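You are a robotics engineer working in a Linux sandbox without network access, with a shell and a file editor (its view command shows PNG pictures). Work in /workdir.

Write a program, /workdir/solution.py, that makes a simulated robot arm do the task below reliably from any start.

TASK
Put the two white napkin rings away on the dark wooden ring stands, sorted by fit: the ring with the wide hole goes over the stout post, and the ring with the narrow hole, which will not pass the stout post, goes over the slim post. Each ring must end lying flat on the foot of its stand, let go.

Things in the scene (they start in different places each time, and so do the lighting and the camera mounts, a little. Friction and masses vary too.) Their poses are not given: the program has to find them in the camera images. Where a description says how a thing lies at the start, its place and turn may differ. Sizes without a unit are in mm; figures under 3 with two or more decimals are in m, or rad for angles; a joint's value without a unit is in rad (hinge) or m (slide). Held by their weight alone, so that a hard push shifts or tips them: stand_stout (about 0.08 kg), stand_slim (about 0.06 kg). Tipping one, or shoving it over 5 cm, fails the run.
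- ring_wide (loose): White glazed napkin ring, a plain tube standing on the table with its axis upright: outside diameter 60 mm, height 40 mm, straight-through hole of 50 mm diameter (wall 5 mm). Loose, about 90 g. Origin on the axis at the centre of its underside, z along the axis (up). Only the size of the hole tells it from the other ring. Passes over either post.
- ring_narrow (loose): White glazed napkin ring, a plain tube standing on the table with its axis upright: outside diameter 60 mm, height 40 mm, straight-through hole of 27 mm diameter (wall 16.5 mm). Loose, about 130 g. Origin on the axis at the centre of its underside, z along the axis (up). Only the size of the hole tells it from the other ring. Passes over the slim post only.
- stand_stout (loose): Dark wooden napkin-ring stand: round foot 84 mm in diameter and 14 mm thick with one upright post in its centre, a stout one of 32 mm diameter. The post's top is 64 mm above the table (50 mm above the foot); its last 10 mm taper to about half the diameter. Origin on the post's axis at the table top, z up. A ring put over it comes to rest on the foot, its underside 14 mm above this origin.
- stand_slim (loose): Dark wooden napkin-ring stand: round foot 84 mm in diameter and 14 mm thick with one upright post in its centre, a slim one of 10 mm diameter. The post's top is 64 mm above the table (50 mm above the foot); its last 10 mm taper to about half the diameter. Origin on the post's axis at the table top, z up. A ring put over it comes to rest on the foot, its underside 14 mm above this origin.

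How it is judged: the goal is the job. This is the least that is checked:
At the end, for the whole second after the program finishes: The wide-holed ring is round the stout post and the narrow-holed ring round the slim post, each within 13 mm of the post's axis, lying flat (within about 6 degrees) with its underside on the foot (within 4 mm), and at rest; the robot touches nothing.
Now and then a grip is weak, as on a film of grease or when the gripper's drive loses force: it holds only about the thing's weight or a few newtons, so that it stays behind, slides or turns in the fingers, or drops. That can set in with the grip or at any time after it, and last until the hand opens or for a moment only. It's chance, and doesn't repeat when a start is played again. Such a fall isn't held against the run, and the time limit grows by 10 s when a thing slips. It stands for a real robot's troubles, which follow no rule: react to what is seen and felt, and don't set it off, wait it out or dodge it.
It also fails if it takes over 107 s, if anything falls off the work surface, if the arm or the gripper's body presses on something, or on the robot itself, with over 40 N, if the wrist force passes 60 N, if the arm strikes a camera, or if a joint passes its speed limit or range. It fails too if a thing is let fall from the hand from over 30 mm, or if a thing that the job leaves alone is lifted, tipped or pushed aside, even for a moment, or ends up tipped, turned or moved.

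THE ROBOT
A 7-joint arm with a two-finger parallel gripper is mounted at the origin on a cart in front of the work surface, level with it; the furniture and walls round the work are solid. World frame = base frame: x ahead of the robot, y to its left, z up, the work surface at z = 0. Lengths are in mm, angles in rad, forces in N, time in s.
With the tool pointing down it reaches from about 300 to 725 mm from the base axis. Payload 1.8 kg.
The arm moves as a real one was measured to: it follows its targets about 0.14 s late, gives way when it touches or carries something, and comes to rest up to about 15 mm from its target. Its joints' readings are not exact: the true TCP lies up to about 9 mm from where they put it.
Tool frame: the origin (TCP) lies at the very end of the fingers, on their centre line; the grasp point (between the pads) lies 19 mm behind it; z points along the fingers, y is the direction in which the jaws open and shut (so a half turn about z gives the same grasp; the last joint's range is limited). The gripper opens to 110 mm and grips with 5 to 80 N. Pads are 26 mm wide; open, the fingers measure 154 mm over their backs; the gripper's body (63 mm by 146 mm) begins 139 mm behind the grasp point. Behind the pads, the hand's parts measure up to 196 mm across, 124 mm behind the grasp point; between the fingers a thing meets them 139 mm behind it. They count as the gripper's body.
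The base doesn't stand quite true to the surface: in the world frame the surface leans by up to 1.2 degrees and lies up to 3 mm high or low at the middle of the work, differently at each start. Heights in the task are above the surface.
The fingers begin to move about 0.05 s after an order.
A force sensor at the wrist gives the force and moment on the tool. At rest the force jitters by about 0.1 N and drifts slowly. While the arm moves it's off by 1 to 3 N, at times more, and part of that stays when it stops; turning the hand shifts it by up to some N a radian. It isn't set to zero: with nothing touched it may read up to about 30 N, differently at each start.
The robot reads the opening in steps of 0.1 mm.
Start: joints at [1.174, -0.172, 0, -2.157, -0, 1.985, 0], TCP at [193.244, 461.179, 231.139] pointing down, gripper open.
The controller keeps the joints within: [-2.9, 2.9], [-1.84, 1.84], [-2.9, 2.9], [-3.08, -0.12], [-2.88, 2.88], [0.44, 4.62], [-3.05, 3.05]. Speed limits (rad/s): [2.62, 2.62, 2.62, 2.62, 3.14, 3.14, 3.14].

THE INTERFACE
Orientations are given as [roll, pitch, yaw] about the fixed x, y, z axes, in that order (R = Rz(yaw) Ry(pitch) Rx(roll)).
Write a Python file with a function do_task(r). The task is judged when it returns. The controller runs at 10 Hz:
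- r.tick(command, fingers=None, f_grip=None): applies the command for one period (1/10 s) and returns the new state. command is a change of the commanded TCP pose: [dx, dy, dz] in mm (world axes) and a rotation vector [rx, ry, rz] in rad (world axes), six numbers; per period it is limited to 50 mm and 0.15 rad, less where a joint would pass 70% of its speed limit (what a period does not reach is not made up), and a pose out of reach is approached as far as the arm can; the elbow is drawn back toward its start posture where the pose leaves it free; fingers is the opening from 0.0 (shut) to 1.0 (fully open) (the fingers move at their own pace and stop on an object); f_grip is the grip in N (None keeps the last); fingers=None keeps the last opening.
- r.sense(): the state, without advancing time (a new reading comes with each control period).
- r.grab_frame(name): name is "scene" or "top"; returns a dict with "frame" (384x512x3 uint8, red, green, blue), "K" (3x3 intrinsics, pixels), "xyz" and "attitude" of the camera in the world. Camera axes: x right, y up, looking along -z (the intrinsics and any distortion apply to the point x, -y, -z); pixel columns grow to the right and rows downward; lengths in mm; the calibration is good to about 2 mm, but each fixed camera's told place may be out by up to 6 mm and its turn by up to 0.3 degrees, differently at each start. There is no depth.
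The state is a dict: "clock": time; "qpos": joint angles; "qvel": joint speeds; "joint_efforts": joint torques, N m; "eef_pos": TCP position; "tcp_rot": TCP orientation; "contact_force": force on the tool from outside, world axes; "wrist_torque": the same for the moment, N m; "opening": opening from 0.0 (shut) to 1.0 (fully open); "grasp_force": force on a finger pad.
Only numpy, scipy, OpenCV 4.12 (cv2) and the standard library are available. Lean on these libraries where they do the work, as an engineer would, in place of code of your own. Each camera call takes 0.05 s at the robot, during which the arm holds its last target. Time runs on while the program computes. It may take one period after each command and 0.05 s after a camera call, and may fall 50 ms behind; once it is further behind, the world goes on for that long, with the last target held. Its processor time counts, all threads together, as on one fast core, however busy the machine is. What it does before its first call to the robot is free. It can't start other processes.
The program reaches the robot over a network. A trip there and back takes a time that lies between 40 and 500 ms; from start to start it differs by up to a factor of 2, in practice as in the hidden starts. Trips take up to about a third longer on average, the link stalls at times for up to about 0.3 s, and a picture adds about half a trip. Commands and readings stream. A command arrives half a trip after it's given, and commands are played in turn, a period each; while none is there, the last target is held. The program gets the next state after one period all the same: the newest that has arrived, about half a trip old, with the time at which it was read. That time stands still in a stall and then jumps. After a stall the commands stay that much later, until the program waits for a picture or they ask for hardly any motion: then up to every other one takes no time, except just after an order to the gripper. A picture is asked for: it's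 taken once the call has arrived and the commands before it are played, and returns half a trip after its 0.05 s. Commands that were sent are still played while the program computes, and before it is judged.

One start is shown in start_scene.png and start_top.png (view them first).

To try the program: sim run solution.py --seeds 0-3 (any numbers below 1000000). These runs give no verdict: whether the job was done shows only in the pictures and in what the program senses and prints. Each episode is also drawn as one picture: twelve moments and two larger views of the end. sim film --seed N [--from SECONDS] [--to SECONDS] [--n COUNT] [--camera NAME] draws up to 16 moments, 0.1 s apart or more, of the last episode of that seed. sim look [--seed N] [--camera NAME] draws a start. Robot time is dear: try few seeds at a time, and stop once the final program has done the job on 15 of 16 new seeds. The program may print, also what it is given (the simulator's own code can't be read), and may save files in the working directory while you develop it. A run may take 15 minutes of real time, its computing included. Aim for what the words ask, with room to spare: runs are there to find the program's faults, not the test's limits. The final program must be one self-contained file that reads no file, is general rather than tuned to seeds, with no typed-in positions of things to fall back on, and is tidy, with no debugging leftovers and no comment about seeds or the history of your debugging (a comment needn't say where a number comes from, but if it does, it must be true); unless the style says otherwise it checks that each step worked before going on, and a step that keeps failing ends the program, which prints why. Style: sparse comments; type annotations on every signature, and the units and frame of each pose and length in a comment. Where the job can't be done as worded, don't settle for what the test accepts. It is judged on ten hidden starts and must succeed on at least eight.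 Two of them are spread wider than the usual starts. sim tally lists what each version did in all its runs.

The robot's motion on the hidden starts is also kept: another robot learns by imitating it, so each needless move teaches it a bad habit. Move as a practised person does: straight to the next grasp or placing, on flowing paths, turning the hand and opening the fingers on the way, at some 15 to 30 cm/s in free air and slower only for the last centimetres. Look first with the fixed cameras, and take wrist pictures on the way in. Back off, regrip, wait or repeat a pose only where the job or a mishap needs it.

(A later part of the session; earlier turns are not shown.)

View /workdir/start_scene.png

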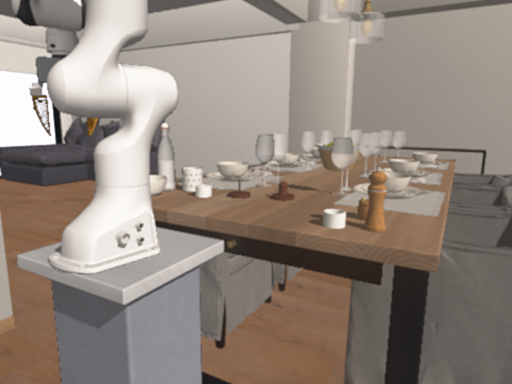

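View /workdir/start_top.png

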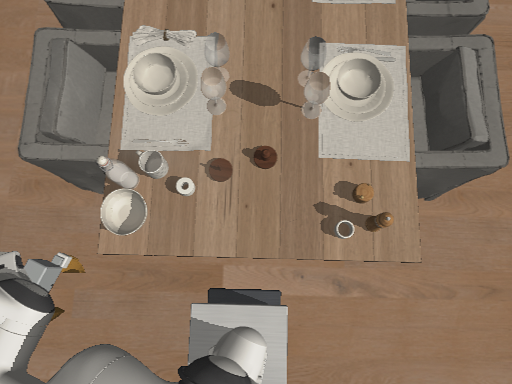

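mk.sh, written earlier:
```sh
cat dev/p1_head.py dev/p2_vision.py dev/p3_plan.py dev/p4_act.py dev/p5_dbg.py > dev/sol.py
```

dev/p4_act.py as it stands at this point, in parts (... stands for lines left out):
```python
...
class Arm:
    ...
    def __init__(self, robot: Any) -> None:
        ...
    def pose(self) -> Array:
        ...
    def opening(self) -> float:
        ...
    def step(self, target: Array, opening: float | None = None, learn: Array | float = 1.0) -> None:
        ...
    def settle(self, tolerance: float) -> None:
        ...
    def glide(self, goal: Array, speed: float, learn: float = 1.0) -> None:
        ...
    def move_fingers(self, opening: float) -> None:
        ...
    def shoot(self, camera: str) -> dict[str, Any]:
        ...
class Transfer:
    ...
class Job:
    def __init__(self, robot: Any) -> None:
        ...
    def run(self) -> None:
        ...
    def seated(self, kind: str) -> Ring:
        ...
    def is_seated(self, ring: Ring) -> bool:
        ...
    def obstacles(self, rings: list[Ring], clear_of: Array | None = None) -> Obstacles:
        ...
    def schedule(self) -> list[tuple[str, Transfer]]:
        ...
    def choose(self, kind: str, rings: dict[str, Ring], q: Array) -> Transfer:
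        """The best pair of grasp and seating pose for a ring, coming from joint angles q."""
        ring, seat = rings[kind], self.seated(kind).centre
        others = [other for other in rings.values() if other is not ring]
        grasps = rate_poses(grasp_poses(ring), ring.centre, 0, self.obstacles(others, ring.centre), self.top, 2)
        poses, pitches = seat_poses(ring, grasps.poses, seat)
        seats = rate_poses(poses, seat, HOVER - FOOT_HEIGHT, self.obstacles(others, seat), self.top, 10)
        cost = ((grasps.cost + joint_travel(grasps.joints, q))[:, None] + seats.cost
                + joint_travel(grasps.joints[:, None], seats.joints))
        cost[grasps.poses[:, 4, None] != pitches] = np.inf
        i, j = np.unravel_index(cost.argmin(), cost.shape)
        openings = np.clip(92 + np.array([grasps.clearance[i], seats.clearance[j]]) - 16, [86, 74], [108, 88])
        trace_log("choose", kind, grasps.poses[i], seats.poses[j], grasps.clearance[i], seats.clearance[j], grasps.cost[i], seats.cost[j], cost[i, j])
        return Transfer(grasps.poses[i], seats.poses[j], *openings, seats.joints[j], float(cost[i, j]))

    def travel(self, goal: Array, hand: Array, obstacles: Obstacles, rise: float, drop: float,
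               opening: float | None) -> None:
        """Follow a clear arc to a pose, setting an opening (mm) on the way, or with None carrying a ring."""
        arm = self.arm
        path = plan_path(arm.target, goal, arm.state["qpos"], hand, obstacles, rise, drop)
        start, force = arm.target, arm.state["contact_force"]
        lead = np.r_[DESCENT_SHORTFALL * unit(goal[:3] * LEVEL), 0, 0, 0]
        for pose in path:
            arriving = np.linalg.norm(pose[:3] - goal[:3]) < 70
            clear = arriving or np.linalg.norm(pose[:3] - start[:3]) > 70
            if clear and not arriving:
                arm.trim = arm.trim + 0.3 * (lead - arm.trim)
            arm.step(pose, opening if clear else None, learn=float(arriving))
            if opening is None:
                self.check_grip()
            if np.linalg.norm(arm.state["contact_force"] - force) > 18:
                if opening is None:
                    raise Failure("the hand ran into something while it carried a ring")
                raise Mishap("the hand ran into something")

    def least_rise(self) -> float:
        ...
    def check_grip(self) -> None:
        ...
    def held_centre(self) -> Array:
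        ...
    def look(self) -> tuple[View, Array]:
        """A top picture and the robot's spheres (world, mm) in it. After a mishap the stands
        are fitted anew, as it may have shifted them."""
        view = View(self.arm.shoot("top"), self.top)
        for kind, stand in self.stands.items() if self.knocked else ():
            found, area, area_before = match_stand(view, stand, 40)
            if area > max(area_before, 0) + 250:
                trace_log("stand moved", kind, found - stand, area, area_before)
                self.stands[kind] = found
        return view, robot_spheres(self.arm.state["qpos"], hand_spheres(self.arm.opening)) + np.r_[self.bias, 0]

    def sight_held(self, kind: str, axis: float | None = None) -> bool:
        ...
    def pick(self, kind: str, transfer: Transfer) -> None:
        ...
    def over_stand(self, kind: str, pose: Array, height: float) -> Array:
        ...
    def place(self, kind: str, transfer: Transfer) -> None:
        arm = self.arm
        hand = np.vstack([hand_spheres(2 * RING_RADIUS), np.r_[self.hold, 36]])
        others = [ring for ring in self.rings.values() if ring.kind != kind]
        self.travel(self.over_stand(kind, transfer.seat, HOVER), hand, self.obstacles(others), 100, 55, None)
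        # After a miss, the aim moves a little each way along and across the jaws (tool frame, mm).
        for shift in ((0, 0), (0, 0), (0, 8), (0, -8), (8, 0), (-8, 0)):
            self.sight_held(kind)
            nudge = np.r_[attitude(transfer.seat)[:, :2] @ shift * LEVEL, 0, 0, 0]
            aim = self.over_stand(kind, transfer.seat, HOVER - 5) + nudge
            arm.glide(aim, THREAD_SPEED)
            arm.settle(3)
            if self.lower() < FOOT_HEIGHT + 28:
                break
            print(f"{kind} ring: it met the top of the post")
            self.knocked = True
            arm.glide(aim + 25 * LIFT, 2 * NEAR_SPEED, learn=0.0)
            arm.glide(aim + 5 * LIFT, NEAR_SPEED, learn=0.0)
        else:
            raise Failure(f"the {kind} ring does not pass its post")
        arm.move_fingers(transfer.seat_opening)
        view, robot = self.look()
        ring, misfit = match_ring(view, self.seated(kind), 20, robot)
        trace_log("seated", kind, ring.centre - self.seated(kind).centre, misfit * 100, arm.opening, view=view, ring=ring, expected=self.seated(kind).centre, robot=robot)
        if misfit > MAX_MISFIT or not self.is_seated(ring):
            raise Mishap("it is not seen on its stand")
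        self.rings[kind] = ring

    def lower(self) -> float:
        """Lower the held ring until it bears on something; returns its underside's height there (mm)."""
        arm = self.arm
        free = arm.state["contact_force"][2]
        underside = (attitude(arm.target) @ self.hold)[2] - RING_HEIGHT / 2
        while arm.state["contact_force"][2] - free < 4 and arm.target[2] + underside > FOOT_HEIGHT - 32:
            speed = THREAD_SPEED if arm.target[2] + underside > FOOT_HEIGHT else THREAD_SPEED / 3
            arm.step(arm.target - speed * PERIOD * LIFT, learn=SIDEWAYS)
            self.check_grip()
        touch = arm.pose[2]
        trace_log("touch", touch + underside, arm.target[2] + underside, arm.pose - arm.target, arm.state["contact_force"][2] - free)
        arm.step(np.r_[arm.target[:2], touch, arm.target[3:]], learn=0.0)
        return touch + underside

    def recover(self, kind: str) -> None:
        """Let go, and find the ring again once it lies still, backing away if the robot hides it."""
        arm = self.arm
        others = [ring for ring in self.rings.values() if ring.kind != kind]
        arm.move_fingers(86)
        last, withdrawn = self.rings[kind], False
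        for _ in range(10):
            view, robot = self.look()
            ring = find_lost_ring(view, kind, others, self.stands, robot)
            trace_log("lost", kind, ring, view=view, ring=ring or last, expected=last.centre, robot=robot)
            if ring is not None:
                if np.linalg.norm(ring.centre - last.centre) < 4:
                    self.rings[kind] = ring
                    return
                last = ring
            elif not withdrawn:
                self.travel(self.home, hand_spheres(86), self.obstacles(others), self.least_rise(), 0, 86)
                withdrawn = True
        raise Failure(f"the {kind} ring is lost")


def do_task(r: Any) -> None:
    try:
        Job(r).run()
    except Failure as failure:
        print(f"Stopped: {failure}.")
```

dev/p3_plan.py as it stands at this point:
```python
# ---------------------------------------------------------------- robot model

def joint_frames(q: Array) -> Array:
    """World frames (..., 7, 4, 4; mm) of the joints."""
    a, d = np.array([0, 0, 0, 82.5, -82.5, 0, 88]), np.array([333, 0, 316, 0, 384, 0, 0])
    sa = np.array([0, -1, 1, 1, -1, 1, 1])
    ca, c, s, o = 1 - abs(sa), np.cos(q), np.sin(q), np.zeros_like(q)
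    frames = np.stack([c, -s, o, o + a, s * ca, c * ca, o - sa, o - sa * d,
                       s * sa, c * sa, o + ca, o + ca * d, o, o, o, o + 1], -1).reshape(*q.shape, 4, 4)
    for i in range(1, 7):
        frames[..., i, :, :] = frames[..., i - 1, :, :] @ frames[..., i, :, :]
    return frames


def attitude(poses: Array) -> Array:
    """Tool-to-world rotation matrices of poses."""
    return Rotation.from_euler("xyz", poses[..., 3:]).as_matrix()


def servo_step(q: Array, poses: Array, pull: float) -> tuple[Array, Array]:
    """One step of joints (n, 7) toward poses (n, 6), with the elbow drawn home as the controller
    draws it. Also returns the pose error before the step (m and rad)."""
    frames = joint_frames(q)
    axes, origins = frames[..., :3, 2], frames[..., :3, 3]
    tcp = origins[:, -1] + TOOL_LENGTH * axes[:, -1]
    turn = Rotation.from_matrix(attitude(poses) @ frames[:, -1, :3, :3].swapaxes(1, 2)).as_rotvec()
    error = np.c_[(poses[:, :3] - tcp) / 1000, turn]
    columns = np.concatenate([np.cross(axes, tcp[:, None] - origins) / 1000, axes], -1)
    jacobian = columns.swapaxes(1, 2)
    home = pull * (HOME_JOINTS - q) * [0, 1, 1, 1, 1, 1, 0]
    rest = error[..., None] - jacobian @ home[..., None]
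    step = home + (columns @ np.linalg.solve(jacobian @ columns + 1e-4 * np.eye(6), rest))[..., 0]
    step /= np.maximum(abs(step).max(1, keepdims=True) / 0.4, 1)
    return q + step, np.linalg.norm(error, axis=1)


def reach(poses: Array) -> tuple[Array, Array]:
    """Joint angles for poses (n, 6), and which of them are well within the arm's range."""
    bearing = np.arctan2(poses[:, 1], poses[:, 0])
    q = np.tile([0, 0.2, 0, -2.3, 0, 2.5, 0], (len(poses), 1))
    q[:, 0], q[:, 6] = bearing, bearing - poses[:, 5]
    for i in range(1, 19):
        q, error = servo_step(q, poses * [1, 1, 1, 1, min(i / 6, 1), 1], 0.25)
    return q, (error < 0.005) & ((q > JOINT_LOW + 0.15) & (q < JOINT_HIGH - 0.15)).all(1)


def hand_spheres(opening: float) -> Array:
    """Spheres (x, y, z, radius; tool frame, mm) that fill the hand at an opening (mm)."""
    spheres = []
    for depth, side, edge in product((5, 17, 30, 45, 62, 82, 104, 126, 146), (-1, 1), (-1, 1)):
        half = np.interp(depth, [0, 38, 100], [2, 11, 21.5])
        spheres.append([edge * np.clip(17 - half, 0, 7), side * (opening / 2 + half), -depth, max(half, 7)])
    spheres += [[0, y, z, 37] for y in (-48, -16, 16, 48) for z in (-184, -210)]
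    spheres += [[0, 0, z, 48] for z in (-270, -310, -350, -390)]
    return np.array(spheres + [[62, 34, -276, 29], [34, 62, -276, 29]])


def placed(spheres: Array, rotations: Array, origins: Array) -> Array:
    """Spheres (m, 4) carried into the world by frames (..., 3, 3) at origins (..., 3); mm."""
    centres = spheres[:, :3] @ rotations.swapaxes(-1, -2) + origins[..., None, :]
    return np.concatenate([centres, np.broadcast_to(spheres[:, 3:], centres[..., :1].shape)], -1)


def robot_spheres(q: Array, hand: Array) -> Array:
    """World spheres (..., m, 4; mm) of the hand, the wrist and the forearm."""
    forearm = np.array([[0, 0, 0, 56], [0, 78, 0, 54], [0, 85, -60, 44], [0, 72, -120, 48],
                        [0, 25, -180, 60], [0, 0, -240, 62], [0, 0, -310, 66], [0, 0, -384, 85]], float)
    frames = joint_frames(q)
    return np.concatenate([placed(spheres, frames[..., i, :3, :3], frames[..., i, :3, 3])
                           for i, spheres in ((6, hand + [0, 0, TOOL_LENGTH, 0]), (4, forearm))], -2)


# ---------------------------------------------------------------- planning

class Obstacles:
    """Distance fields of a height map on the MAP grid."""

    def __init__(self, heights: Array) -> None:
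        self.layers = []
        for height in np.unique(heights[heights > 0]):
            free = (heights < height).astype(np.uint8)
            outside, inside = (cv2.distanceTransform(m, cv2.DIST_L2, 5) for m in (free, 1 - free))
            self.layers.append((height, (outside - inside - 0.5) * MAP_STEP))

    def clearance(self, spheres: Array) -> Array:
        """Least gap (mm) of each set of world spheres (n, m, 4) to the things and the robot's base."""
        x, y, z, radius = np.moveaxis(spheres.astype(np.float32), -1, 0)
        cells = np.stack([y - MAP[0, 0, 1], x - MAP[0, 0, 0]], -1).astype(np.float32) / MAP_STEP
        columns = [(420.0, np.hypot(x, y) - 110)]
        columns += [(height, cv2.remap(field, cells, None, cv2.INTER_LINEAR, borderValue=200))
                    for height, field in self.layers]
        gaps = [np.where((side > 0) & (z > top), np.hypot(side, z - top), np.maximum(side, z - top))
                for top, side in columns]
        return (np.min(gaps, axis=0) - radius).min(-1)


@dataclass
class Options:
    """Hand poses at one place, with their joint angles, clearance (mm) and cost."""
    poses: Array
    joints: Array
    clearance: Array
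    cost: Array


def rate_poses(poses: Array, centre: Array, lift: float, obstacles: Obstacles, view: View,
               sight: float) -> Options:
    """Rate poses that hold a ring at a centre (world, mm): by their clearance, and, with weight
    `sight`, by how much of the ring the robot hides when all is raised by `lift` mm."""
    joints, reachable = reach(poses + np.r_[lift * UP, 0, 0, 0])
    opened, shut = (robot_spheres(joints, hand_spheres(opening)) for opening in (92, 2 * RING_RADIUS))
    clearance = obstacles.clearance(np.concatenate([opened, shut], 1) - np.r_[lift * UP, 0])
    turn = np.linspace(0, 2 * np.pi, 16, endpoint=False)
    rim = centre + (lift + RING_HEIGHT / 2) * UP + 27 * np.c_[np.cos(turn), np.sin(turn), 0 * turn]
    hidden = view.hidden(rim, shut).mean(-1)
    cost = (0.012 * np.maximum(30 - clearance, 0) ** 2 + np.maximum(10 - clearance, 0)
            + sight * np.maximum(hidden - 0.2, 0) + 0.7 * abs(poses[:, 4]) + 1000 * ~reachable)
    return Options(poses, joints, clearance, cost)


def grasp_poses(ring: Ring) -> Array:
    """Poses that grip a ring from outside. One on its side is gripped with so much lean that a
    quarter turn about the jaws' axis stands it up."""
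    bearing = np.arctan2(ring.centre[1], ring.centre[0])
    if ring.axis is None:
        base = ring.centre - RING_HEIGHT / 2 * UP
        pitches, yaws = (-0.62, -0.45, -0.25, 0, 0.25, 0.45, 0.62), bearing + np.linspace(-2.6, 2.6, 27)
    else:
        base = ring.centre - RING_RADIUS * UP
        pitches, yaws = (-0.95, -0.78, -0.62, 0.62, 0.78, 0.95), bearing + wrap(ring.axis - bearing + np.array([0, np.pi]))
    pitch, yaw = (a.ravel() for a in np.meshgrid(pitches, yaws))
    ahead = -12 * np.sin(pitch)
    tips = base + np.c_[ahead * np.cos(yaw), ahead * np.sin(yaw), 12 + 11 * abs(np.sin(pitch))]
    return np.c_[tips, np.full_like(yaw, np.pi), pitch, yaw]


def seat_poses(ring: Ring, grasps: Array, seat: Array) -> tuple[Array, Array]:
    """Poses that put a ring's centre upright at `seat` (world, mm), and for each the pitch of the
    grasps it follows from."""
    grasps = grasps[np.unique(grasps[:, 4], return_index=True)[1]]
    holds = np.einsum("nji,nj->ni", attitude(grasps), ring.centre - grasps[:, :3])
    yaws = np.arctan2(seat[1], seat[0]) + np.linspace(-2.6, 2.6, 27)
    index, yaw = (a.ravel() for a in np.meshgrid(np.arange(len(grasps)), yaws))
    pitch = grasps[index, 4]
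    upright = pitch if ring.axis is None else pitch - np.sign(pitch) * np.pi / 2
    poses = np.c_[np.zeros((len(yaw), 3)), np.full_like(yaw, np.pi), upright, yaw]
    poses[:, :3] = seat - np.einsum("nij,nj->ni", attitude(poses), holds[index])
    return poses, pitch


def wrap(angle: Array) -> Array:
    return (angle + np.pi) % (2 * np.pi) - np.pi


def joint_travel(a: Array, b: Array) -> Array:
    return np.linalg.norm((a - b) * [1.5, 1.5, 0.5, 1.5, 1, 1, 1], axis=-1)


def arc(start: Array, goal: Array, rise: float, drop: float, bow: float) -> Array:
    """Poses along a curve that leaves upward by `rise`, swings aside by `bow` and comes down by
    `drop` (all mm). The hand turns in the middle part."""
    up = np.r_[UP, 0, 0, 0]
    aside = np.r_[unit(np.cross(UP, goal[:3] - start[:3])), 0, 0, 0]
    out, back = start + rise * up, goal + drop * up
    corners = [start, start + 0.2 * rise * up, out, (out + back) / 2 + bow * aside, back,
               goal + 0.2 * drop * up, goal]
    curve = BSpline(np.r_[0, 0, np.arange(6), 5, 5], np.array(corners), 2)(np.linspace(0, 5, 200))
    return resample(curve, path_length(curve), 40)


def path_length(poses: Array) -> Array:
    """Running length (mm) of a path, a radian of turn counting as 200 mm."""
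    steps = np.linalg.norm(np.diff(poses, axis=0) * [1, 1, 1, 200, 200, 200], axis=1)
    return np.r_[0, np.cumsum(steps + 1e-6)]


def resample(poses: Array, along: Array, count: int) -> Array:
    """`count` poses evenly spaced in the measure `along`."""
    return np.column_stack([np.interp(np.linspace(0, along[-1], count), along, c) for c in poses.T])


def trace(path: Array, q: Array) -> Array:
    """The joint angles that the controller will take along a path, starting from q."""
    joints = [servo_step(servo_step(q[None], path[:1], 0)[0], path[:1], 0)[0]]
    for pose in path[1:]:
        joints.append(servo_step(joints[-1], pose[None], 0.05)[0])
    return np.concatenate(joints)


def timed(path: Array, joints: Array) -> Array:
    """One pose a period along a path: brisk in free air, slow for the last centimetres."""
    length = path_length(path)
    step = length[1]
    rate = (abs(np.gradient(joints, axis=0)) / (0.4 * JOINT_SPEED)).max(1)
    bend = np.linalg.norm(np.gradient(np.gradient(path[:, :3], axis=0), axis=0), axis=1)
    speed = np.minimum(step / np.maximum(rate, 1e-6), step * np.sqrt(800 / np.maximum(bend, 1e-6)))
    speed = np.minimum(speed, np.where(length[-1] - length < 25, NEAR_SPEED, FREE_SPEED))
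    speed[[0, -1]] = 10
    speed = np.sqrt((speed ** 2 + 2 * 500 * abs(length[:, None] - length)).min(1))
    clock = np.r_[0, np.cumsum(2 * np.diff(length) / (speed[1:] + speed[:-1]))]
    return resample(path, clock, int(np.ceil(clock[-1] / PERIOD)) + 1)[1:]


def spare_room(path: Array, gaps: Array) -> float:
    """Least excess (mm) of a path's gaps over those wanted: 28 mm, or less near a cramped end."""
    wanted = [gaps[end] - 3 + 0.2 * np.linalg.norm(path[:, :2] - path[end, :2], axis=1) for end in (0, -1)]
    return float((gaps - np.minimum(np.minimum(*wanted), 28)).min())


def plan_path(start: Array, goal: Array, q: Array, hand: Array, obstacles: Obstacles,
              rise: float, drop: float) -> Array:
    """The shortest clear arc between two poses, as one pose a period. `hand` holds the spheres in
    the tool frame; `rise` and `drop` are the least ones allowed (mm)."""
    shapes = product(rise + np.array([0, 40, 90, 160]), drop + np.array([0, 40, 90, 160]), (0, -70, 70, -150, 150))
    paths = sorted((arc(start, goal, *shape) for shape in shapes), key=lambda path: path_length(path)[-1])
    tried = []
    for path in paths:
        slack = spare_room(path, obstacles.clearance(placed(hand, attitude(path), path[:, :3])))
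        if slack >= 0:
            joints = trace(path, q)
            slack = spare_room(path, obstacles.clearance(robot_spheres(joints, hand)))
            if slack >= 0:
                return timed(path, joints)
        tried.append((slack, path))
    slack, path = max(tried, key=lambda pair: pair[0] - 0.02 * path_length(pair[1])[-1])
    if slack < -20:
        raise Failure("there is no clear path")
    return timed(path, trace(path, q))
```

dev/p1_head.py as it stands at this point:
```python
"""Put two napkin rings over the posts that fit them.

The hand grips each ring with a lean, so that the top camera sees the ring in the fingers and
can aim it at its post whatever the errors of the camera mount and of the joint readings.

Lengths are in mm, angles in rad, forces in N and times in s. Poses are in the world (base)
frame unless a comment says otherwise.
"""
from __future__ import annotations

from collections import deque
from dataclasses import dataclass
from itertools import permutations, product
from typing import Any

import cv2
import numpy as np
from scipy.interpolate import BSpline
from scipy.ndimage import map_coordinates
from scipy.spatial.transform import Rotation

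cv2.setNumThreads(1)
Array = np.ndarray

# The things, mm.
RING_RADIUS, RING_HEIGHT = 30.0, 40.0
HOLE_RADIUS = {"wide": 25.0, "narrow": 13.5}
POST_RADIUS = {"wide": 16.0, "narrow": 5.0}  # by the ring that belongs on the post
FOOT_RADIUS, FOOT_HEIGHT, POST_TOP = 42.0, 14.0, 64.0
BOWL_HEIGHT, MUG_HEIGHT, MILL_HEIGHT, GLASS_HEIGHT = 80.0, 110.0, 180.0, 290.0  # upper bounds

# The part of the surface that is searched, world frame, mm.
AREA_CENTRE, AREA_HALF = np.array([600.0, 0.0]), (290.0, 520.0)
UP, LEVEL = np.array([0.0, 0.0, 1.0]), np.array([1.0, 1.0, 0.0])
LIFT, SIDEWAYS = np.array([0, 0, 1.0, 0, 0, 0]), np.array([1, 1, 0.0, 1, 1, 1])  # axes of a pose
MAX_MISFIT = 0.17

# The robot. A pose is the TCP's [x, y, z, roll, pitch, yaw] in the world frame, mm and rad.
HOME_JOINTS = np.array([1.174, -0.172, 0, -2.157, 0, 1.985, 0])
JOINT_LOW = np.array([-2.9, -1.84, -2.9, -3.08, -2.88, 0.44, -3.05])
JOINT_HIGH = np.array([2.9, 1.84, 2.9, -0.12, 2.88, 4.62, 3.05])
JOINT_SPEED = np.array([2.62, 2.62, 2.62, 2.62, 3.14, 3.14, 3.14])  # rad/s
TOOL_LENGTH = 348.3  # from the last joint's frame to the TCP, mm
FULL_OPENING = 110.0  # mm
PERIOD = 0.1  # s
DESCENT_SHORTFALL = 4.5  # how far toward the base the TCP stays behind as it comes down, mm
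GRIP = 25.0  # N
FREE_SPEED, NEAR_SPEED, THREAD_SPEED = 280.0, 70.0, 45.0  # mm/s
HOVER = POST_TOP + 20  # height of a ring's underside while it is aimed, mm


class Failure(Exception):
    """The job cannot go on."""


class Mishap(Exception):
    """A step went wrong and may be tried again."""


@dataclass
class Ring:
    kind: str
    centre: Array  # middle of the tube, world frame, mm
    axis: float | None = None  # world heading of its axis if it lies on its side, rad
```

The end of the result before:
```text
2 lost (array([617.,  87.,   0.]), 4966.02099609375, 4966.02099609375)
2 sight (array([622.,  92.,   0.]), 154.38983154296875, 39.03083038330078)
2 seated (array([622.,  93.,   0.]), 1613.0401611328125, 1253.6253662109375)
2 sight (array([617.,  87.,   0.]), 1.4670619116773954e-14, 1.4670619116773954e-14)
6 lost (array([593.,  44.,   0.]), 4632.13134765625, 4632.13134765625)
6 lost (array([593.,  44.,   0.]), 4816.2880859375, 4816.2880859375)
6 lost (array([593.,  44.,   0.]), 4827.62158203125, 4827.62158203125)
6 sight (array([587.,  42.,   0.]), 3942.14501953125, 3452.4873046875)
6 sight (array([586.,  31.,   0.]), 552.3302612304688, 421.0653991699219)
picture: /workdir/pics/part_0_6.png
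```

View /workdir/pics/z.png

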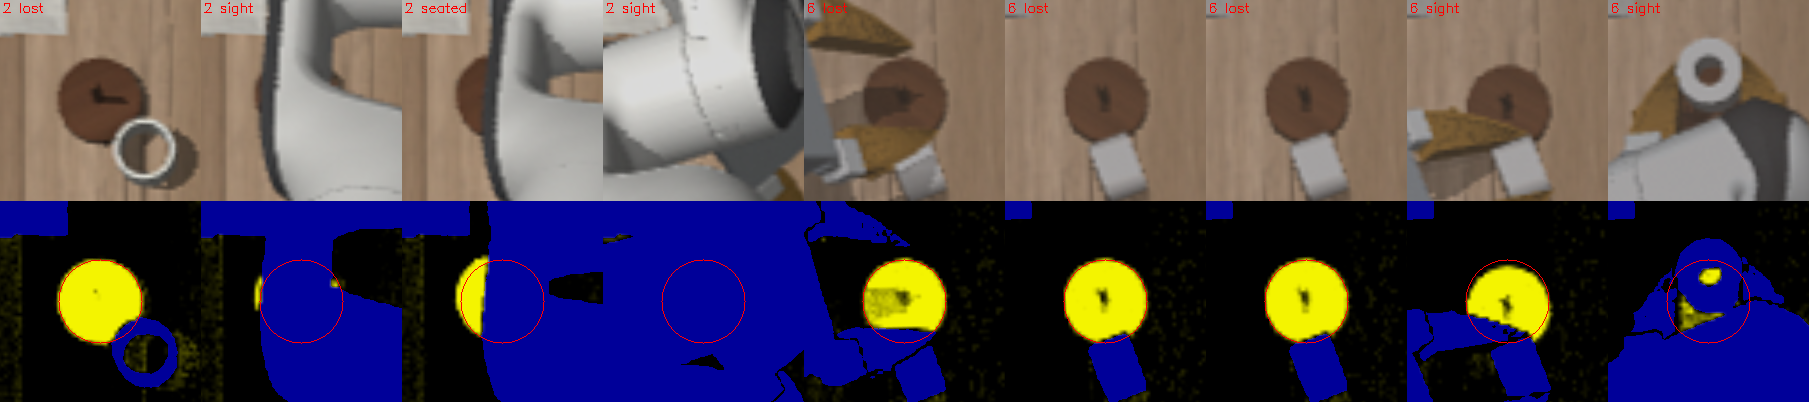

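```bash
cd /workdir; python3 - <<'E'
s=open('dev/p4_act.py').read()
a=s.index("    def lower(");b=s.index("def do_task")
s=s[:a]+'''    def lower(self) -> float:
        """Lower the held ring until it bears on something; returns its underside's height there (mm)."""
        arm = self.arm
        free = arm.state["contact_force"][2]
        underside = (attitude(arm.target) @ self.hold)[2] - RING_HEIGHT / 2
        while arm.target[2] + underside > FOOT_HEIGHT - 32:
            speed = THREAD_SPEED if arm.target[2] + underside > FOOT_HEIGHT else THREAD_SPEED / 2
            before = arm.pose[2]
            arm.step(arm.target - speed * PERIOD * LIFT, learn=SIDEWAYS)
            self.check_grip()
            halted = before - arm.pose[2] < 1
            if arm.state["contact_force"][2] - free > (3.5 if halted else 9):
                break
        touch = arm.pose[2]
        trace_log("touch", touch + underside, arm.target[2] + underside, arm.pose - arm.target, arm.state["contact_force"][2] - free)
        arm.step(np.r_[arm.target[:2], touch, arm.target[3:]], learn=0.0)
        return touch + underside

    def vantage(self, pose: Array, obstacles: Obstacles) -> Array:
        """A clear pose, drawn back along the hand's lean, that bares the table under the given one."""
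        pose = pose - np.r_[50 * unit(attitude(pose)[:, 2] * LEVEL), 0, 0, 0]
        pose[2] = max(pose[2], 120)
        while obstacles.clearance(placed(hand_spheres(LOOSE), attitude(pose), pose[:3])[None])[0] < 25 and pose[2] < 300:
            pose[2] += 20
        return pose

    def recover(self, kind: str) -> None:
        """Let go, and find the ring again once it lies still, backing away if the robot hides it."""
        arm = self.arm
        others = [ring for ring in self.rings.values() if ring.kind != kind]
        retreats = [self.home, self.vantage(arm.pose, self.obstacles(others))]
        arm.move_fingers(LOOSE)
        last = self.rings[kind]
        for _ in range(10):
            view, robot = self.look()
            ring = find_lost_ring(view, kind, others, self.stands, robot)
            trace_log("lost", kind, ring, view=view, ring=ring or last, expected=last.centre, robot=robot)
            if ring is not None:
                if np.linalg.norm(ring.centre - last.centre) < 4:
                    self.rings[kind] = ring
                    return
                last = ring
            elif retreats:
                self.travel(retreats.pop(), hand_spheres(LOOSE), self.obstacles(others), self.least_rise(), 0, LOOSE)
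        raise Failure(f"the {kind} ring is lost")


'''+s[b:]
s=s.replace('''                if opening is None:
                    raise Failure("the hand ran''','''                arm.glide(arm.pose, FREE_SPEED, learn=0.0)
                if opening is None:
                    raise Failure("the hand ran''')
s=s.replace('''            if self.lower() < FOOT_HEIGHT + 28:
                break
''','''            touch = self.lower()
            if touch < POST_TOP - 16:
                break
''').replace('''            arm.glide(aim + 25 * LIFT, 2 * NEAR_SPEED, learn=0.0)
            arm.glide(aim + 5 * LIFT, NEAR_SPEED, learn=0.0)
''','''            slid = max(touch - POST_TOP, 0)
            self.hold = self.hold - attitude(aim).T @ (slid * UP)
            arm.glide(aim + (slid + 25) * LIFT, 2 * NEAR_SPEED, learn=0.0)
            arm.glide(aim + (slid + 5) * LIFT, NEAR_SPEED, learn=0.0)
''')
s=s.replace('''        trace_log("choose", kind, grasps.poses[i]''','''        if cost[i, j] >= UNREACHABLE or min(grasps.clearance[i], seats.clearance[j]) < -15:
            raise Failure(f"the hand has no room to move the {kind} ring")
        trace_log("choose", kind, grasps.poses[i]''')
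s=s.replace('''def do_task(r: Any) -> None:
    try:
        Job(r).run()
    except Failure as failure:''','''def do_task(r: Any) -> None:
    try:
        Job(r).run()
    except (Failure, Mishap) as failure:''')
open('dev/p4_act.py','w').write(s)
s=open('dev/p3_plan.py').read()
s=s.replace("1000 * ~reachable","UNREACHABLE * ~reachable")
open('dev/p3_plan.py','w').write(s)
s=open('dev/p1_head.py').read()
s=s.replace("FULL_OPENING = 110.0  # mm","FULL_OPENING, LOOSE = 110.0, 86.0  # finger openings, mm").replace("MAX_MISFIT = 0.17","MAX_MISFIT = 0.17\nUNREACHABLE = 1000.0  # cost of a pose out of reach")
open('dev/p1_head.py','w').write(s)
E
cat >> dev/mk.sh <<'E'
cat dev/p1_head.py dev/p2_vision.py dev/p3_plan.py dev/p4_act.py | grep -v 'trace_log(' > solution.py
E
sh dev/mk.sh; awk 'length>115{print FILENAME": "FNR": "length}' solution.py; cat solution.py
```

```text
solution.py: 298: 117
solution.py: 448: 123
solution.py: 838: 121
solution.py: 858: 117
"""Put two napkin rings over the posts that fit them.

The hand grips each ring with a lean, so that the top camera sees the ring in the fingers and
can aim it at its post whatever the errors of the camera mount and of the joint readings.

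Lengths are in mm, angles in rad, forces in N and times in s. Poses are in the world (base)
frame unless a comment says otherwise.
"""
from __future__ import annotations

from collections import deque
from dataclasses import dataclass
from itertools import permutations, product
from typing import Any

import cv2
import numpy as np
from scipy.interpolate import BSpline
from scipy.ndimage import map_coordinates
from scipy.spatial.transform import Rotation

cv2.setNumThreads(1)
Array = np.ndarray

# The things, mm.
RING_RADIUS, RING_HEIGHT = 30.0, 40.0
HOLE_RADIUS = {"wide": 25.0, "narrow": 13.5}
POST_RADIUS = {"wide": 16.0, "narrow": 5.0}  # by the ring that belongs on the post
FOOT_RADIUS, FOOT_HEIGHT, POST_TOP = 42.0, 14.0, 64.0
BOWL_HEIGHT, MUG_HEIGHT, MILL_HEIGHT, GLASS_HEIGHT = 80.0, 110.0, 180.0, 290.0  # upper bounds

# The part of the surface that is searched, world frame, mm.
AREA_CENTRE, AREA_HALF = np.array([600.0, 0.0]), (290.0, 520.0)
UP, LEVEL = np.array([0.0, 0.0, 1.0]), np.array([1.0, 1.0, 0.0])
LIFT, SIDEWAYS = np.array([0, 0, 1.0, 0, 0, 0]), np.array([1, 1, 0.0, 1, 1, 1])  # axes of a pose
MAX_MISFIT = 0.17
UNREACHABLE = 1000.0  # cost of a pose out of reach

# The robot. A pose is the TCP's [x, y, z, roll, pitch, yaw] in the world frame, mm and rad.
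HOME_JOINTS = np.array([1.174, -0.172, 0, -2.157, 0, 1.985, 0])
JOINT_LOW = np.array([-2.9, -1.84, -2.9, -3.08, -2.88, 0.44, -3.05])
JOINT_HIGH = np.array([2.9, 1.84, 2.9, -0.12, 2.88, 4.62, 3.05])
JOINT_SPEED = np.array([2.62, 2.62, 2.62, 2.62, 3.14, 3.14, 3.14])  # rad/s
TOOL_LENGTH = 348.3  # from the last joint's frame to the TCP, mm
FULL_OPENING, LOOSE = 110.0, 86.0  # finger openings, mm
PERIOD = 0.1  # s
DESCENT_SHORTFALL = 4.5  # how far toward the base the TCP stays behind as it comes down, mm
GRIP = 25.0  # N
FREE_SPEED, NEAR_SPEED, THREAD_SPEED = 280.0, 70.0, 45.0  # mm/s
HOVER = POST_TOP + 20  # height of a ring's underside while it is aimed, mm


class Failure(Exception):
    """The job cannot go on."""


class Mishap(Exception):
    """A step went wrong and may be tried again."""


@dataclass
class Ring:
    kind: str
    centre: Array  # middle of the tube, world frame, mm
    axis: float | None = None  # world heading of its axis if it lies on its side, rad


# ---------------------------------------------------------------- vision

class View:
    """One calibrated picture, with colour maps in which shadows cancel. The table's colour and the
    white things on it (`backdrop`, a mask on the MAP grid) are taken from an earlier view if given."""

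    def __init__(self, shot: dict[str, Any], earlier: View | None = None) -> None:
        self.K = np.asarray(shot["K"])
        self.eye = np.asarray(shot["xyz"], float)  # world frame, mm
        self.axes = Rotation.from_euler("xyz", shot["attitude"]).as_matrix() * [1, -1, -1]
        log = np.log(shot["frame"].astype(np.float32) + 1)
        self.light = log.mean(axis=2)
        colour = np.dstack([log[..., :2] - log[..., 1:], self.light])
        if earlier is None:
            self.wood = np.median(self.sample(colour, grid(AREA_CENTRE, (200, 200), 8, 0)), axis=(0, 1))
            self.backdrop = np.zeros(MAP.shape[:2], bool)
        else:
            self.wood, self.backdrop = earlier.wood, earlier.backdrop
        red, yellow, lighter = np.moveaxis(colour - self.wood, 2, 0)
        self.white = np.clip(-(red + yellow) / 0.42, 0, 1)
        self.amber = np.maximum(yellow - 0.3 * np.maximum(red, 0), 0)
        # Glare can take the red out of a stand, but leaves it darker than the table.
        dark = np.clip((-lighter - 0.12) / 0.2, 0, 1) * (self.white < 0.4)
        self.brown = np.clip(red - 2 * np.maximum(yellow - np.maximum(red, 0), 0) + 0.04 * dark, 0, 0.16)

    def project(self, points: Array) -> Array:
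        """Pixels of world points (mm)."""
        uvw = (points - self.eye) @ self.axes @ self.K.T
        return uvw[..., :2] / uvw[..., 2:]

    def sample(self, image: Array, points: Array) -> Array:
        """The image's values at a 2D array of world points (mm)."""
        return cv2.remap(image, self.project(points).astype(np.float32), None, cv2.INTER_LINEAR)

    def slide(self, points: Array, z: float) -> Array:
        """World points (mm) moved along their lines of sight to height z (mm)."""
        rays = points - self.eye
        return self.eye + rays * (z - self.eye[2]) / rays[..., 2:]

    def hidden(self, points: Array, spheres: Array) -> Array:
        """Which points (..., n, 3) lie behind spheres (..., m, 4: centre, radius); world, mm."""
        rays = points - self.eye
        reach = np.linalg.norm(rays, axis=-1, keepdims=True)
        centres = spheres[..., :3] - self.eye
        along = (rays / reach) @ np.swapaxes(centres, -1, -2)
        tangent = ((centres ** 2).sum(-1) - spheres[..., 3] ** 2)[..., None, :]
        return ((along ** 2 > tangent) & (along < reach)).any(-1)


def unit(vector: Array) -> Array:
    return vector / max(np.linalg.norm(vector), 1e-9)


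def grid(centre: Array, half: tuple[float, float], step: float, z: float) -> Array:
    """Level grid of world points round a centre, x by rows and y by columns; all in mm."""
    x, y = (c + step * np.arange(-int(h / step), int(h / step) + 1) for c, h in zip(centre, half))
    return np.stack(np.meshgrid(x, y, [z], indexing="ij"), -1)[:, :, 0]


MAP_STEP = 3.0  # mm
MAP = grid(AREA_CENTRE + [100, 0], (420, 560), MAP_STEP, 0)


def within(distance: Array, radius: float) -> Array:
    """Soft test of distance < radius (mm), blurred by about a pixel."""
    return np.clip((radius - distance) / 4 + 0.5, 0, 1).astype(np.float32)


def on_map(mask: Array, points: Array) -> Array:
    """A mask on the MAP grid, read at a 2D array of world points (mm)."""
    cells = (points - MAP[0, 0])[..., 1::-1] / MAP_STEP
    return cv2.remap(mask.astype(np.uint8), cells.astype(np.float32), None, cv2.INTER_NEAREST)


def match_ring(view: View, ring: Ring, search: float, robot: Array | None = None) -> tuple[Ring, float]:
    """Fit the ring's outline within `search` mm of its expected pose, ignoring what the robot's
    spheres hide. Returns the fitted ring and the misfit, from 0 to 1."""
    points = grid(ring.centre, (52, 52), 1, ring.centre[2])
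    levels = np.linspace(-1, 1, 7) * (RING_HEIGHT / 2 if ring.axis is None else RING_RADIUS)
    offsets = np.stack([view.slide(points, ring.centre[2] + dz) for dz in levels]) - ring.centre
    axis = UP if ring.axis is None else np.array([np.cos(ring.axis), np.sin(ring.axis), 0])
    along = offsets @ axis
    radial = np.linalg.norm(offsets - along[..., None] * axis, axis=-1)
    if ring.axis is None:
        outside = radial.min(0) - RING_RADIUS
        shape = within(outside, 0) * (1 - within(radial.max(0), HOLE_RADIUS[ring.kind]))
    else:
        outside = np.maximum(radial - RING_RADIUS, abs(along) - RING_HEIGHT / 2).min(0)
        shape = within(outside, 0)
    weight = within(outside, 7)
    if robot is not None:
        coarse = view.slide(points[::4, ::4], ring.centre[2] + RING_HEIGHT / 2)
        seen = weight * cv2.resize(1 - view.hidden(coarse, robot).astype(np.float32), weight.shape)
        if seen.sum() < 0.25 * weight.sum():
            return ring, 1.0
        weight = seen
    field = grid(ring.centre, (52 + search, 52 + search), 1, ring.centre[2])
    white = view.sample(view.white, field)
    telling = 1 - on_map(view.backdrop, view.slide(field, 0)).astype(np.float32)
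    terms = ((white ** 2, 1), (white, -2 * shape), (1, shape ** 2), (1, 1))
    *squares, area = (cv2.matchTemplate(telling * a, weight * b, cv2.TM_CCORR) for a, b in terms)
    misfit = (sum(squares) + 20) / (area + 20)
    best = np.unravel_index(misfit.argmin(), misfit.shape)
    return Ring(ring.kind, field[52:-52, 52:-52][best], ring.axis), float(misfit[best])


def find_round(view: View, image: Array, z: float, inner: float, outer: float, count: int) -> list[Array]:
    """World points (mm) at height z round which the image best shows a band between two radii (mm)."""
    points = grid(AREA_CENTRE, AREA_HALF, 3, z)
    radial = np.linalg.norm(grid(np.zeros(2), (outer + 9, outer + 9), 3, 0), axis=-1)
    band = within(radial, outer) * (1 - within(radial, inner))
    rest = within(radial, outer + 9) - band
    score = cv2.filter2D(view.sample(image, points), -1, band / band.sum() - rest / rest.sum())
    found = []
    for _ in range(count):
        found.append(points[np.unravel_index(score.argmax(), score.shape)])
        score[np.linalg.norm(points - found[-1], axis=-1) < 1.6 * outer] = -1
    return found


def find_rings(view: View) -> dict[str, Ring]:
    """Both rings, standing on the surface."""
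    spots = find_round(view, view.white, RING_HEIGHT / 2, 19, RING_RADIUS + 2, 4)
    fits = [{kind: match_ring(view, Ring(kind, spot), 8) for kind in HOLE_RADIUS} for spot in spots]
    wide, narrow = min(((a["wide"], b["narrow"]) for a, b in permutations(fits, 2)),
                       key=lambda pair: pair[0][1] + pair[1][1])
    if max(wide[1], narrow[1]) > MAX_MISFIT:
        raise Failure("the two rings are not to be seen")
    return {"wide": wide[0], "narrow": narrow[0]}


def match_stand(view: View, near: Array, search: float) -> tuple[Array, float, float]:
    """Fit a stand's foot within `search` mm of a world point, ignoring what rings, fingers or the
    arm cover. Returns its origin (world, mm) and the net area (mm^2) of foot seen there and at `near`."""
    field = grid(near, (46 + search, 46 + search), 1, FOOT_HEIGHT / 2)
    bare = (view.sample(view.white, field) < 0.4) & (view.sample(view.amber, field) < 0.25)
    bare = cv2.erode(bare.astype(np.uint8), np.ones((3, 3)))
    brown = view.sample(view.brown, field) * bare
    votes = bare * (2 * np.clip(brown / max(np.percentile(brown, 85), 0.08), 0, 1) - 1)
    foot = within(np.linalg.norm(grid(np.zeros(2), (46, 46), 1, 0), axis=-1), FOOT_RADIUS + 0.5)
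    area = cv2.matchTemplate(votes.astype(np.float32), foot, cv2.TM_CCORR)
    origins = field[46:-46, 46:-46] * LEVEL
    best = np.unravel_index((area - 0.1 * ((origins - near * LEVEL) ** 2).sum(-1)).argmax(), area.shape)
    return origins[best], float(area[best]), float(area[len(area) // 2, len(area) // 2])


def stoutness(top: View, side: View, stand: Array) -> float:
    """Evidence from both cameras that the stand at this origin (world, mm) has the stout post."""
    # From above, the stout post's taper shows as a shaded band round its lit tip.
    turn = np.linspace(0, 2 * np.pi, 24, endpoint=False)
    spokes = np.arange(9.0, 22)[:, None, None] * np.c_[np.cos(turn), np.sin(turn), 0 * turn]
    shading = top.sample(top.light, stand + spokes + (POST_TOP - 8) * UP)
    band = min(np.percentile(np.ptp(shading, axis=0), 35), 0.15)
    # From the side, a post is a dark stripe between two lighter flanks.
    across = unit(np.cross(stand - side.eye, UP))
    shift, height = np.meshgrid(np.arange(-45.0, 46), np.arange(34.0, 54))
    points = stand + shift[..., None] * across + height[..., None] * UP
    light = np.median(side.sample(side.light, points), axis=0)
    middle = np.arange(29, 62)
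    slim = (np.minimum(light[middle - 11], light[middle + 11]) - light[middle]).max()
    stout = (np.minimum(light[middle - 23], light[middle + 23])
             - np.max([light[middle + offset] for offset in (-10, 0, 10)], axis=0)).max()
    return float(7 * band + np.clip(stout, 0, 0.7) - np.clip(slim, 0, 0.7))


def find_stands(top: View, side: View) -> dict[str, Array]:
    """The stands' origins (world, mm), by the ring that belongs on each."""
    fits = [match_stand(top, spot, 8) for spot in find_round(top, top.brown, 7, -4, FOOT_RADIUS, 2)]
    if min(area for _, area, _ in fits) < 0.1 * np.pi * FOOT_RADIUS ** 2:
        raise Failure("the two stands are not to be seen")
    slim, stout = sorted((stand for stand, _, _ in fits), key=lambda stand: stoutness(top, side, stand))
    return {"wide": stout, "narrow": slim}


def disc(radius: float) -> Array:
    """Structuring element for the height map, of a radius in mm."""
    return cv2.getStructuringElement(cv2.MORPH_ELLIPSE, (2 * round(radius / MAP_STEP) + 1,) * 2)


def raised(heights: Array, centre: Array, radius: float, height: float) -> Array:
    """The height map with an upright cylinder added (world frame, mm)."""
    inside = (MAP[..., 0] - centre[0]) ** 2 + (MAP[..., 1] - centre[1]) ** 2 < radius ** 2
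    return np.maximum(heights, height * inside)


def white_things(view: View, but: list[Ring]) -> Array:
    """Mask, on the MAP grid, of everything white or grey except some rings."""
    white = view.sample(view.white, MAP) > 0.45
    for ring in but:
        white &= np.linalg.norm(MAP - view.slide(ring.centre, 0), axis=-1) > RING_RADIUS + 11
    return white


def find_clutter(view: View, stands: dict[str, Array]) -> Array:
    """Cautious heights (mm), on the MAP grid, of the things that are to be left alone."""
    amber = view.sample(cv2.blur(view.amber, (3, 3)), MAP) > 0.07
    for stand in stands.values():
        amber &= np.linalg.norm(MAP - stand, axis=-1) > FOOT_RADIUS + 8
    white = cv2.morphologyEx(view.backdrop.astype(np.uint8), cv2.MORPH_CLOSE, disc(3))
    amber = cv2.morphologyEx(amber.astype(np.uint8), cv2.MORPH_CLOSE, disc(9))

    mats = cv2.morphologyEx(white, cv2.MORPH_OPEN, np.ones((round(150 / MAP_STEP) | 1,) * 2))
    mats = cv2.dilate(mats, np.ones((7, 7)))
    white[mats > 0] = 0
    bowls = cv2.morphologyEx(white, cv2.MORPH_OPEN, disc(60))
    white[cv2.dilate(bowls, disc(6)) > 0] = 0
    # A bowl's rim overhangs, and so stands nearer the camera than its outline on the surface.
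    heights = BOWL_HEIGHT * (bowls | on_map(bowls, view.slide(MAP + BOWL_HEIGHT * UP, 0)))
    # White on white cannot be made out: the far part of a mat is taken to be laid with glasses.
    laid = mats & np.roll(mats, round(170 / MAP_STEP), axis=0) & (MAP[..., 0] > AREA_CENTRE[0])
    heights = np.maximum(heights, GLASS_HEIGHT * cv2.dilate(laid.astype(np.uint8), disc(36)))

    # The outline of a tall thing stretches away from the camera; a squat one stays round.
    for mask, tall, overhang in ((white, GLASS_HEIGHT, 9), (amber, MILL_HEIGHT, 3)):
        count, labels = cv2.connectedComponents(cv2.morphologyEx(mask, cv2.MORPH_OPEN, disc(3)))
        depth = cv2.distanceTransform(mask, cv2.DIST_L2, 5) * MAP_STEP
        for blob in (labels == label for label in range(1, count)):
            radius = depth[blob].max()
            if radius > 28 and blob.sum() * MAP_STEP ** 2 < 1.7 * np.pi * radius ** 2:
                over_mat = mats & cv2.dilate(blob.astype(np.uint8), disc(24))
                heights = np.maximum(heights, MUG_HEIGHT * (blob | over_mat))
< truncated lines 293-581 >
...te = self.robot.tick(np.r_[command[:3] - self.sent[:3], turn], fingers, GRIP)
        self.target, self.sent = target, command
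        self.history.append((target, self.trim))
        # Readings trail the commands by 3 to 8 periods: compare with the nearest of those targets.
        past = np.array([pose for pose, _ in self.history])[:6]
        if path_length(past)[-1] < 75:
            errors = resample(past, np.arange(6), 26) - self.pose
            error = errors[np.linalg.norm(errors * [1, 1, 1, 200, 200, 200], axis=1).argmin()]
            self.trim = self.trim + 0.4 * learn * (self.history[3][1] + error - self.trim)

    def settle(self, tolerance: float) -> None:
        """Hold on, for 1.5 s at most, until the TCP is near the target and the trim that is
        under way will bring it within `tolerance` mm sideways."""
        for _ in range(15):
            error = self.pose - self.target
            coming = error + self.trim - self.history[3][1]
            if np.hypot(*coming[:2]) < tolerance and np.hypot(*error[:2]) < 2 * tolerance and abs(error[2]) < 12:
                return
            self.step(self.target, learn=SIDEWAYS)

    def glide(self, goal: Array, speed: float, learn: float = 1.0) -> None:
        """Move straight to a nearby pose at a mean speed in mm/s."""
        start = self.target
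        count = int(np.ceil(path_length(np.array([start, goal]))[-1] / speed / PERIOD))
        for share in np.linspace(0, np.pi, count + 1)[1:]:
            self.step(start + (goal - start) * (1 - np.cos(share)) / 2, learn=learn)

    def move_fingers(self, opening: float) -> None:
        """Order an opening (mm) and give the fingers the time to get there."""
        for _ in range(3):
            self.step(self.target, opening, learn=0.0)

    def shoot(self, camera: str) -> dict[str, Any]:
        """A picture. All commands are played by then, so the state matches it."""
        shot = self.robot.grab_frame(camera)
        self.state = self.robot.sense()
        self.history.extend([self.history[-1]] * 9)
        return shot


# ---------------------------------------------------------------- the job

@dataclass
class Transfer:
    """How one ring goes to its stand: poses, finger openings there (mm) and the last joint angles."""
    grasp: Array
    seat: Array
    grasp_opening: float
    seat_opening: float
    joints: Array
    cost: float


class Job:
    def __init__(self, robot: Any) -> None:
        self.arm = Arm(robot)
        self.home = self.arm.target
        self.top = View(self.arm.shoot("top"))
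        self.rings = find_rings(self.top)
        self.stands = find_stands(self.top, View(self.arm.shoot("scene")))
        self.top.backdrop = white_things(self.top, list(self.rings.values()))
        self.clutter = find_clutter(self.top, self.stands)
        self.bias = np.zeros(3)  # the TCP as the top camera has it, less its reading; world, mm
        self.hold = np.zeros(3)  # centre of the held ring; tool frame, mm
        self.knocked = False

    def run(self) -> None:
        for kind, transfer in self.schedule():
            for _ in range(4):
                try:
                    self.pick(kind, transfer)
                    self.place(kind, transfer)
                    break
                except Mishap as mishap:
                    print(f"{kind} ring: {mishap}")
                self.knocked = True
                self.recover(kind)
                if self.is_seated(self.rings[kind]):
                    break
                transfer = self.choose(kind, self.rings, self.arm.state["qpos"])
            else:
                raise Failure(f"the {kind} ring could not be put away in four tries")
        self.arm.glide(self.arm.target + self.least_rise() * LIFT, 130)

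    def seated(self, kind: str) -> Ring:
        return Ring(kind, self.stands[kind] + (FOOT_HEIGHT + RING_HEIGHT / 2) * UP)

    def is_seated(self, ring: Ring) -> bool:
        """A ring that is not round the post stands 35 mm or more from it."""
        return ring.axis is None and np.linalg.norm(ring.centre - self.seated(ring.kind).centre) < 20

    def obstacles(self, rings: list[Ring], clear_of: Array | None = None) -> Obstacles:
        """The clutter, these rings, and the stands but for one round the world point `clear_of` (mm)."""
        heights = self.clutter
        for stand in self.stands.values():
            if clear_of is None or np.linalg.norm((stand - clear_of) * LEVEL) > 20:
                heights = raised(heights, stand, FOOT_RADIUS, FOOT_HEIGHT)
                heights = raised(heights, stand, max(POST_RADIUS.values()), POST_TOP)
        for ring in rings:
            upright = ring.axis is None
            top = ring.centre[2] + (RING_HEIGHT / 2 if upright else RING_RADIUS)
            heights = raised(heights, ring.centre, RING_RADIUS + 4 * (not upright), top)
        return Obstacles(heights)

    def schedule(self) -> list[tuple[str, Transfer]]:
        """The order of the rings that costs least, with their transfers."""
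        plans = []
        for first, second in permutations(self.rings):
            one = self.choose(first, self.rings, self.arm.state["qpos"])
            two = self.choose(second, {**self.rings, first: self.seated(first)}, one.joints)
            plans.append([(first, one), (second, two)])
        return min(plans, key=lambda plan: sum(transfer.cost for _, transfer in plan))

    def choose(self, kind: str, rings: dict[str, Ring], q: Array) -> Transfer:
        """The best pair of grasp and seating pose for a ring, coming from joint angles q."""
        ring, seat = rings[kind], self.seated(kind).centre
        others = [other for other in rings.values() if other is not ring]
        grasps = rate_poses(grasp_poses(ring), ring.centre, 0, self.obstacles(others, ring.centre), self.top, 2)
        poses, pitches = seat_poses(ring, grasps.poses, seat)
        seats = rate_poses(poses, seat, HOVER - FOOT_HEIGHT, self.obstacles(others, seat), self.top, 10)
        cost = ((grasps.cost + joint_travel(grasps.joints, q))[:, None] + seats.cost
                + joint_travel(grasps.joints[:, None], seats.joints))
        cost[grasps.poses[:, 4, None] != pitches] = np.inf
        i, j = np.unravel_index(cost.argmin(), cost.shape)
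        openings = np.clip(92 + np.array([grasps.clearance[i], seats.clearance[j]]) - 16, [86, 74], [108, 88])
        if cost[i, j] >= UNREACHABLE or min(grasps.clearance[i], seats.clearance[j]) < -15:
            raise Failure(f"the hand has no room to move the {kind} ring")
        return Transfer(grasps.poses[i], seats.poses[j], *openings, seats.joints[j], float(cost[i, j]))

    def travel(self, goal: Array, hand: Array, obstacles: Obstacles, rise: float, drop: float,
               opening: float | None) -> None:
        """Follow a clear arc to a pose, setting an opening (mm) on the way, or with None carrying a ring."""
        arm = self.arm
        path = plan_path(arm.target, goal, arm.state["qpos"], hand, obstacles, rise, drop)
        start, force = arm.target, arm.state["contact_force"]
        lead = np.r_[DESCENT_SHORTFALL * unit(goal[:3] * LEVEL), 0, 0, 0]
        for pose in path:
            arriving = np.linalg.norm(pose[:3] - goal[:3]) < 70
            clear = arriving or np.linalg.norm(pose[:3] - start[:3]) > 70
            if clear and not arriving:
                arm.trim = arm.trim + 0.3 * (lead - arm.trim)
            arm.step(pose, opening if clear else None, learn=float(arriving))
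            if opening is None:
                self.check_grip()
            if np.linalg.norm(arm.state["contact_force"] - force) > 18:
                arm.glide(arm.pose, FREE_SPEED, learn=0.0)
                if opening is None:
                    raise Failure("the hand ran into something while it carried a ring")
                raise Mishap("the hand ran into something")

    def least_rise(self) -> float:
        """How far (mm) the empty hand has to go up before it moves off."""
        return max(110 - self.arm.target[2], 0)

    def check_grip(self) -> None:
        if self.arm.opening < 45:
            raise Mishap("it slipped from the fingers")

    def held_centre(self) -> Array:
        """Where the top camera should find the held ring's centre; world, mm."""
        return self.arm.pose[:3] + attitude(self.arm.pose) @ self.hold + self.bias

    def look(self) -> tuple[View, Array]:
        """A top picture and the robot's spheres (world, mm) in it. After a mishap the stands
        are fitted anew, as it may have shifted them."""
        view = View(self.arm.shoot("top"), self.top)
        for kind, stand in self.stands.items() if self.knocked else ():
            found, area, area_before = match_stand(view, stand, 40)
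            if area > max(area_before, 0) + 250:
                self.stands[kind] = found
        return view, robot_spheres(self.arm.state["qpos"], hand_spheres(self.arm.opening)) + np.r_[self.bias, 0]

    def sight_held(self, kind: str, axis: float | None = None) -> bool:
        """Correct `bias` and `hold` from a picture of the held ring, if it can be made out."""
        view, robot = self.look()
        self.check_grip()
        expected = self.held_centre()
        ring, misfit = match_ring(view, Ring(kind, expected, axis), 22, robot)
        if misfit > MAX_MISFIT:
            return False
        # The jaws centre the ring, so an error along their axis is the arm's, not the grasp's.
        tool = attitude(self.arm.pose)
        error = tool.T @ (ring.centre - expected)
        self.bias = self.bias + tool[:, 1] * error[1] * LEVEL
        self.hold = self.hold + error * [1, 0, 1]
        return True

    def pick(self, kind: str, transfer: Transfer) -> None:
        arm, ring = self.arm, self.rings[kind]
        goal = transfer.grasp - np.r_[self.bias, 0, 0, 0]
        span = path_length(np.array([arm.target, goal]))[-1]
        if span < 12:
            arm.glide(goal, THREAD_SPEED)
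        else:
            self.travel(goal, hand_spheres(transfer.grasp_opening), self.obstacles(list(self.rings.values())),
                        min(self.least_rise(), span / 2), min(80, span / 2), transfer.grasp_opening)
        arm.settle(4)
        if arm.pose[2] - arm.target[2] > 18:
            raise Mishap("the fingers did not get down round it")
        arm.move_fingers(0)
        self.hold = attitude(arm.pose).T @ (ring.centre - self.bias - arm.pose[:3]) * [1, 0, 1]
        self.sight_held(kind, ring.axis)
        if arm.opening > 66 or arm.state["grasp_force"] < GRIP / 2:
            raise Mishap("the grip is not firm")

    def over_stand(self, kind: str, pose: Array, height: float) -> Array:
        """The pose, moved so that the held ring is over its post with its underside at `height` (mm)."""
        centre = self.stands[kind] + (height + RING_HEIGHT / 2) * UP
        return np.r_[centre - self.bias - attitude(pose) @ self.hold, pose[3:]]

    def place(self, kind: str, transfer: Transfer) -> None:
        arm = self.arm
        hand = np.vstack([hand_spheres(2 * RING_RADIUS), np.r_[self.hold, 36]])
        others = [ring for ring in self.rings.values() if ring.kind != kind]
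        self.travel(self.over_stand(kind, transfer.seat, HOVER), hand, self.obstacles(others), 100, 55, None)
        # After a miss, the aim moves a little each way along and across the jaws (tool frame, mm).
        for shift in ((0, 0), (0, 0), (0, 8), (0, -8), (8, 0), (-8, 0)):
            self.sight_held(kind)
            nudge = np.r_[attitude(transfer.seat)[:, :2] @ shift * LEVEL, 0, 0, 0]
            aim = self.over_stand(kind, transfer.seat, HOVER - 5) + nudge
            arm.glide(aim, THREAD_SPEED)
            arm.settle(3)
            touch = self.lower()
            if touch < POST_TOP - 16:
                break
            print(f"{kind} ring: it met the top of the post")
            self.knocked = True
            slid = max(touch - POST_TOP, 0)
            self.hold = self.hold - attitude(aim).T @ (slid * UP)
            arm.glide(aim + (slid + 25) * LIFT, 2 * NEAR_SPEED, learn=0.0)
            arm.glide(aim + (slid + 5) * LIFT, NEAR_SPEED, learn=0.0)
        else:
            raise Failure(f"the {kind} ring does not pass its post")
        arm.move_fingers(transfer.seat_opening)
        view, robot = self.look()
        ring, misfit = match_ring(view, self.seated(kind), 20, robot)
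        if misfit > MAX_MISFIT or not self.is_seated(ring):
            raise Mishap("it is not seen on its stand")
        self.rings[kind] = ring

    def lower(self) -> float:
        """Lower the held ring until it bears on something; returns its underside's height there (mm)."""
        arm = self.arm
        free = arm.state["contact_force"][2]
        underside = (attitude(arm.target) @ self.hold)[2] - RING_HEIGHT / 2
        while arm.target[2] + underside > FOOT_HEIGHT - 32:
            speed = THREAD_SPEED if arm.target[2] + underside > FOOT_HEIGHT else THREAD_SPEED / 2
            before = arm.pose[2]
            arm.step(arm.target - speed * PERIOD * LIFT, learn=SIDEWAYS)
            self.check_grip()
            halted = before - arm.pose[2] < 1
            if arm.state["contact_force"][2] - free > (3.5 if halted else 9):
                break
        touch = arm.pose[2]
        arm.step(np.r_[arm.target[:2], touch, arm.target[3:]], learn=0.0)
        return touch + underside

    def vantage(self, pose: Array, obstacles: Obstacles) -> Array:
        """A clear pose, drawn back along the hand's lean, that bares the table under the given one."""
        pose = pose - np.r_[50 * unit(attitude(pose)[:, 2] * LEVEL), 0, 0, 0]
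        pose[2] = max(pose[2], 120)
        while obstacles.clearance(placed(hand_spheres(LOOSE), attitude(pose), pose[:3])[None])[0] < 25 and pose[2] < 300:
            pose[2] += 20
        return pose

    def recover(self, kind: str) -> None:
        """Let go, and find the ring again once it lies still, backing away if the robot hides it."""
        arm = self.arm
        others = [ring for ring in self.rings.values() if ring.kind != kind]
        retreats = [self.home, self.vantage(arm.pose, self.obstacles(others))]
        arm.move_fingers(LOOSE)
        last = self.rings[kind]
        for _ in range(10):
            view, robot = self.look()
            ring = find_lost_ring(view, kind, others, self.stands, robot)
            if ring is not None:
                if np.linalg.norm(ring.centre - last.centre) < 4:
                    self.rings[kind] = ring
                    return
                last = ring
            elif retreats:
                self.travel(retreats.pop(), hand_spheres(LOOSE), self.obstacles(others), self.least_rise(), 0, LOOSE)
        raise Failure(f"the {kind} ring is lost")


def do_task(r: Any) -> None:
    try:
        Job(r).run()
    except (Failure, Mishap) as failure:
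        print(f"Stopped: {failure}.")
```

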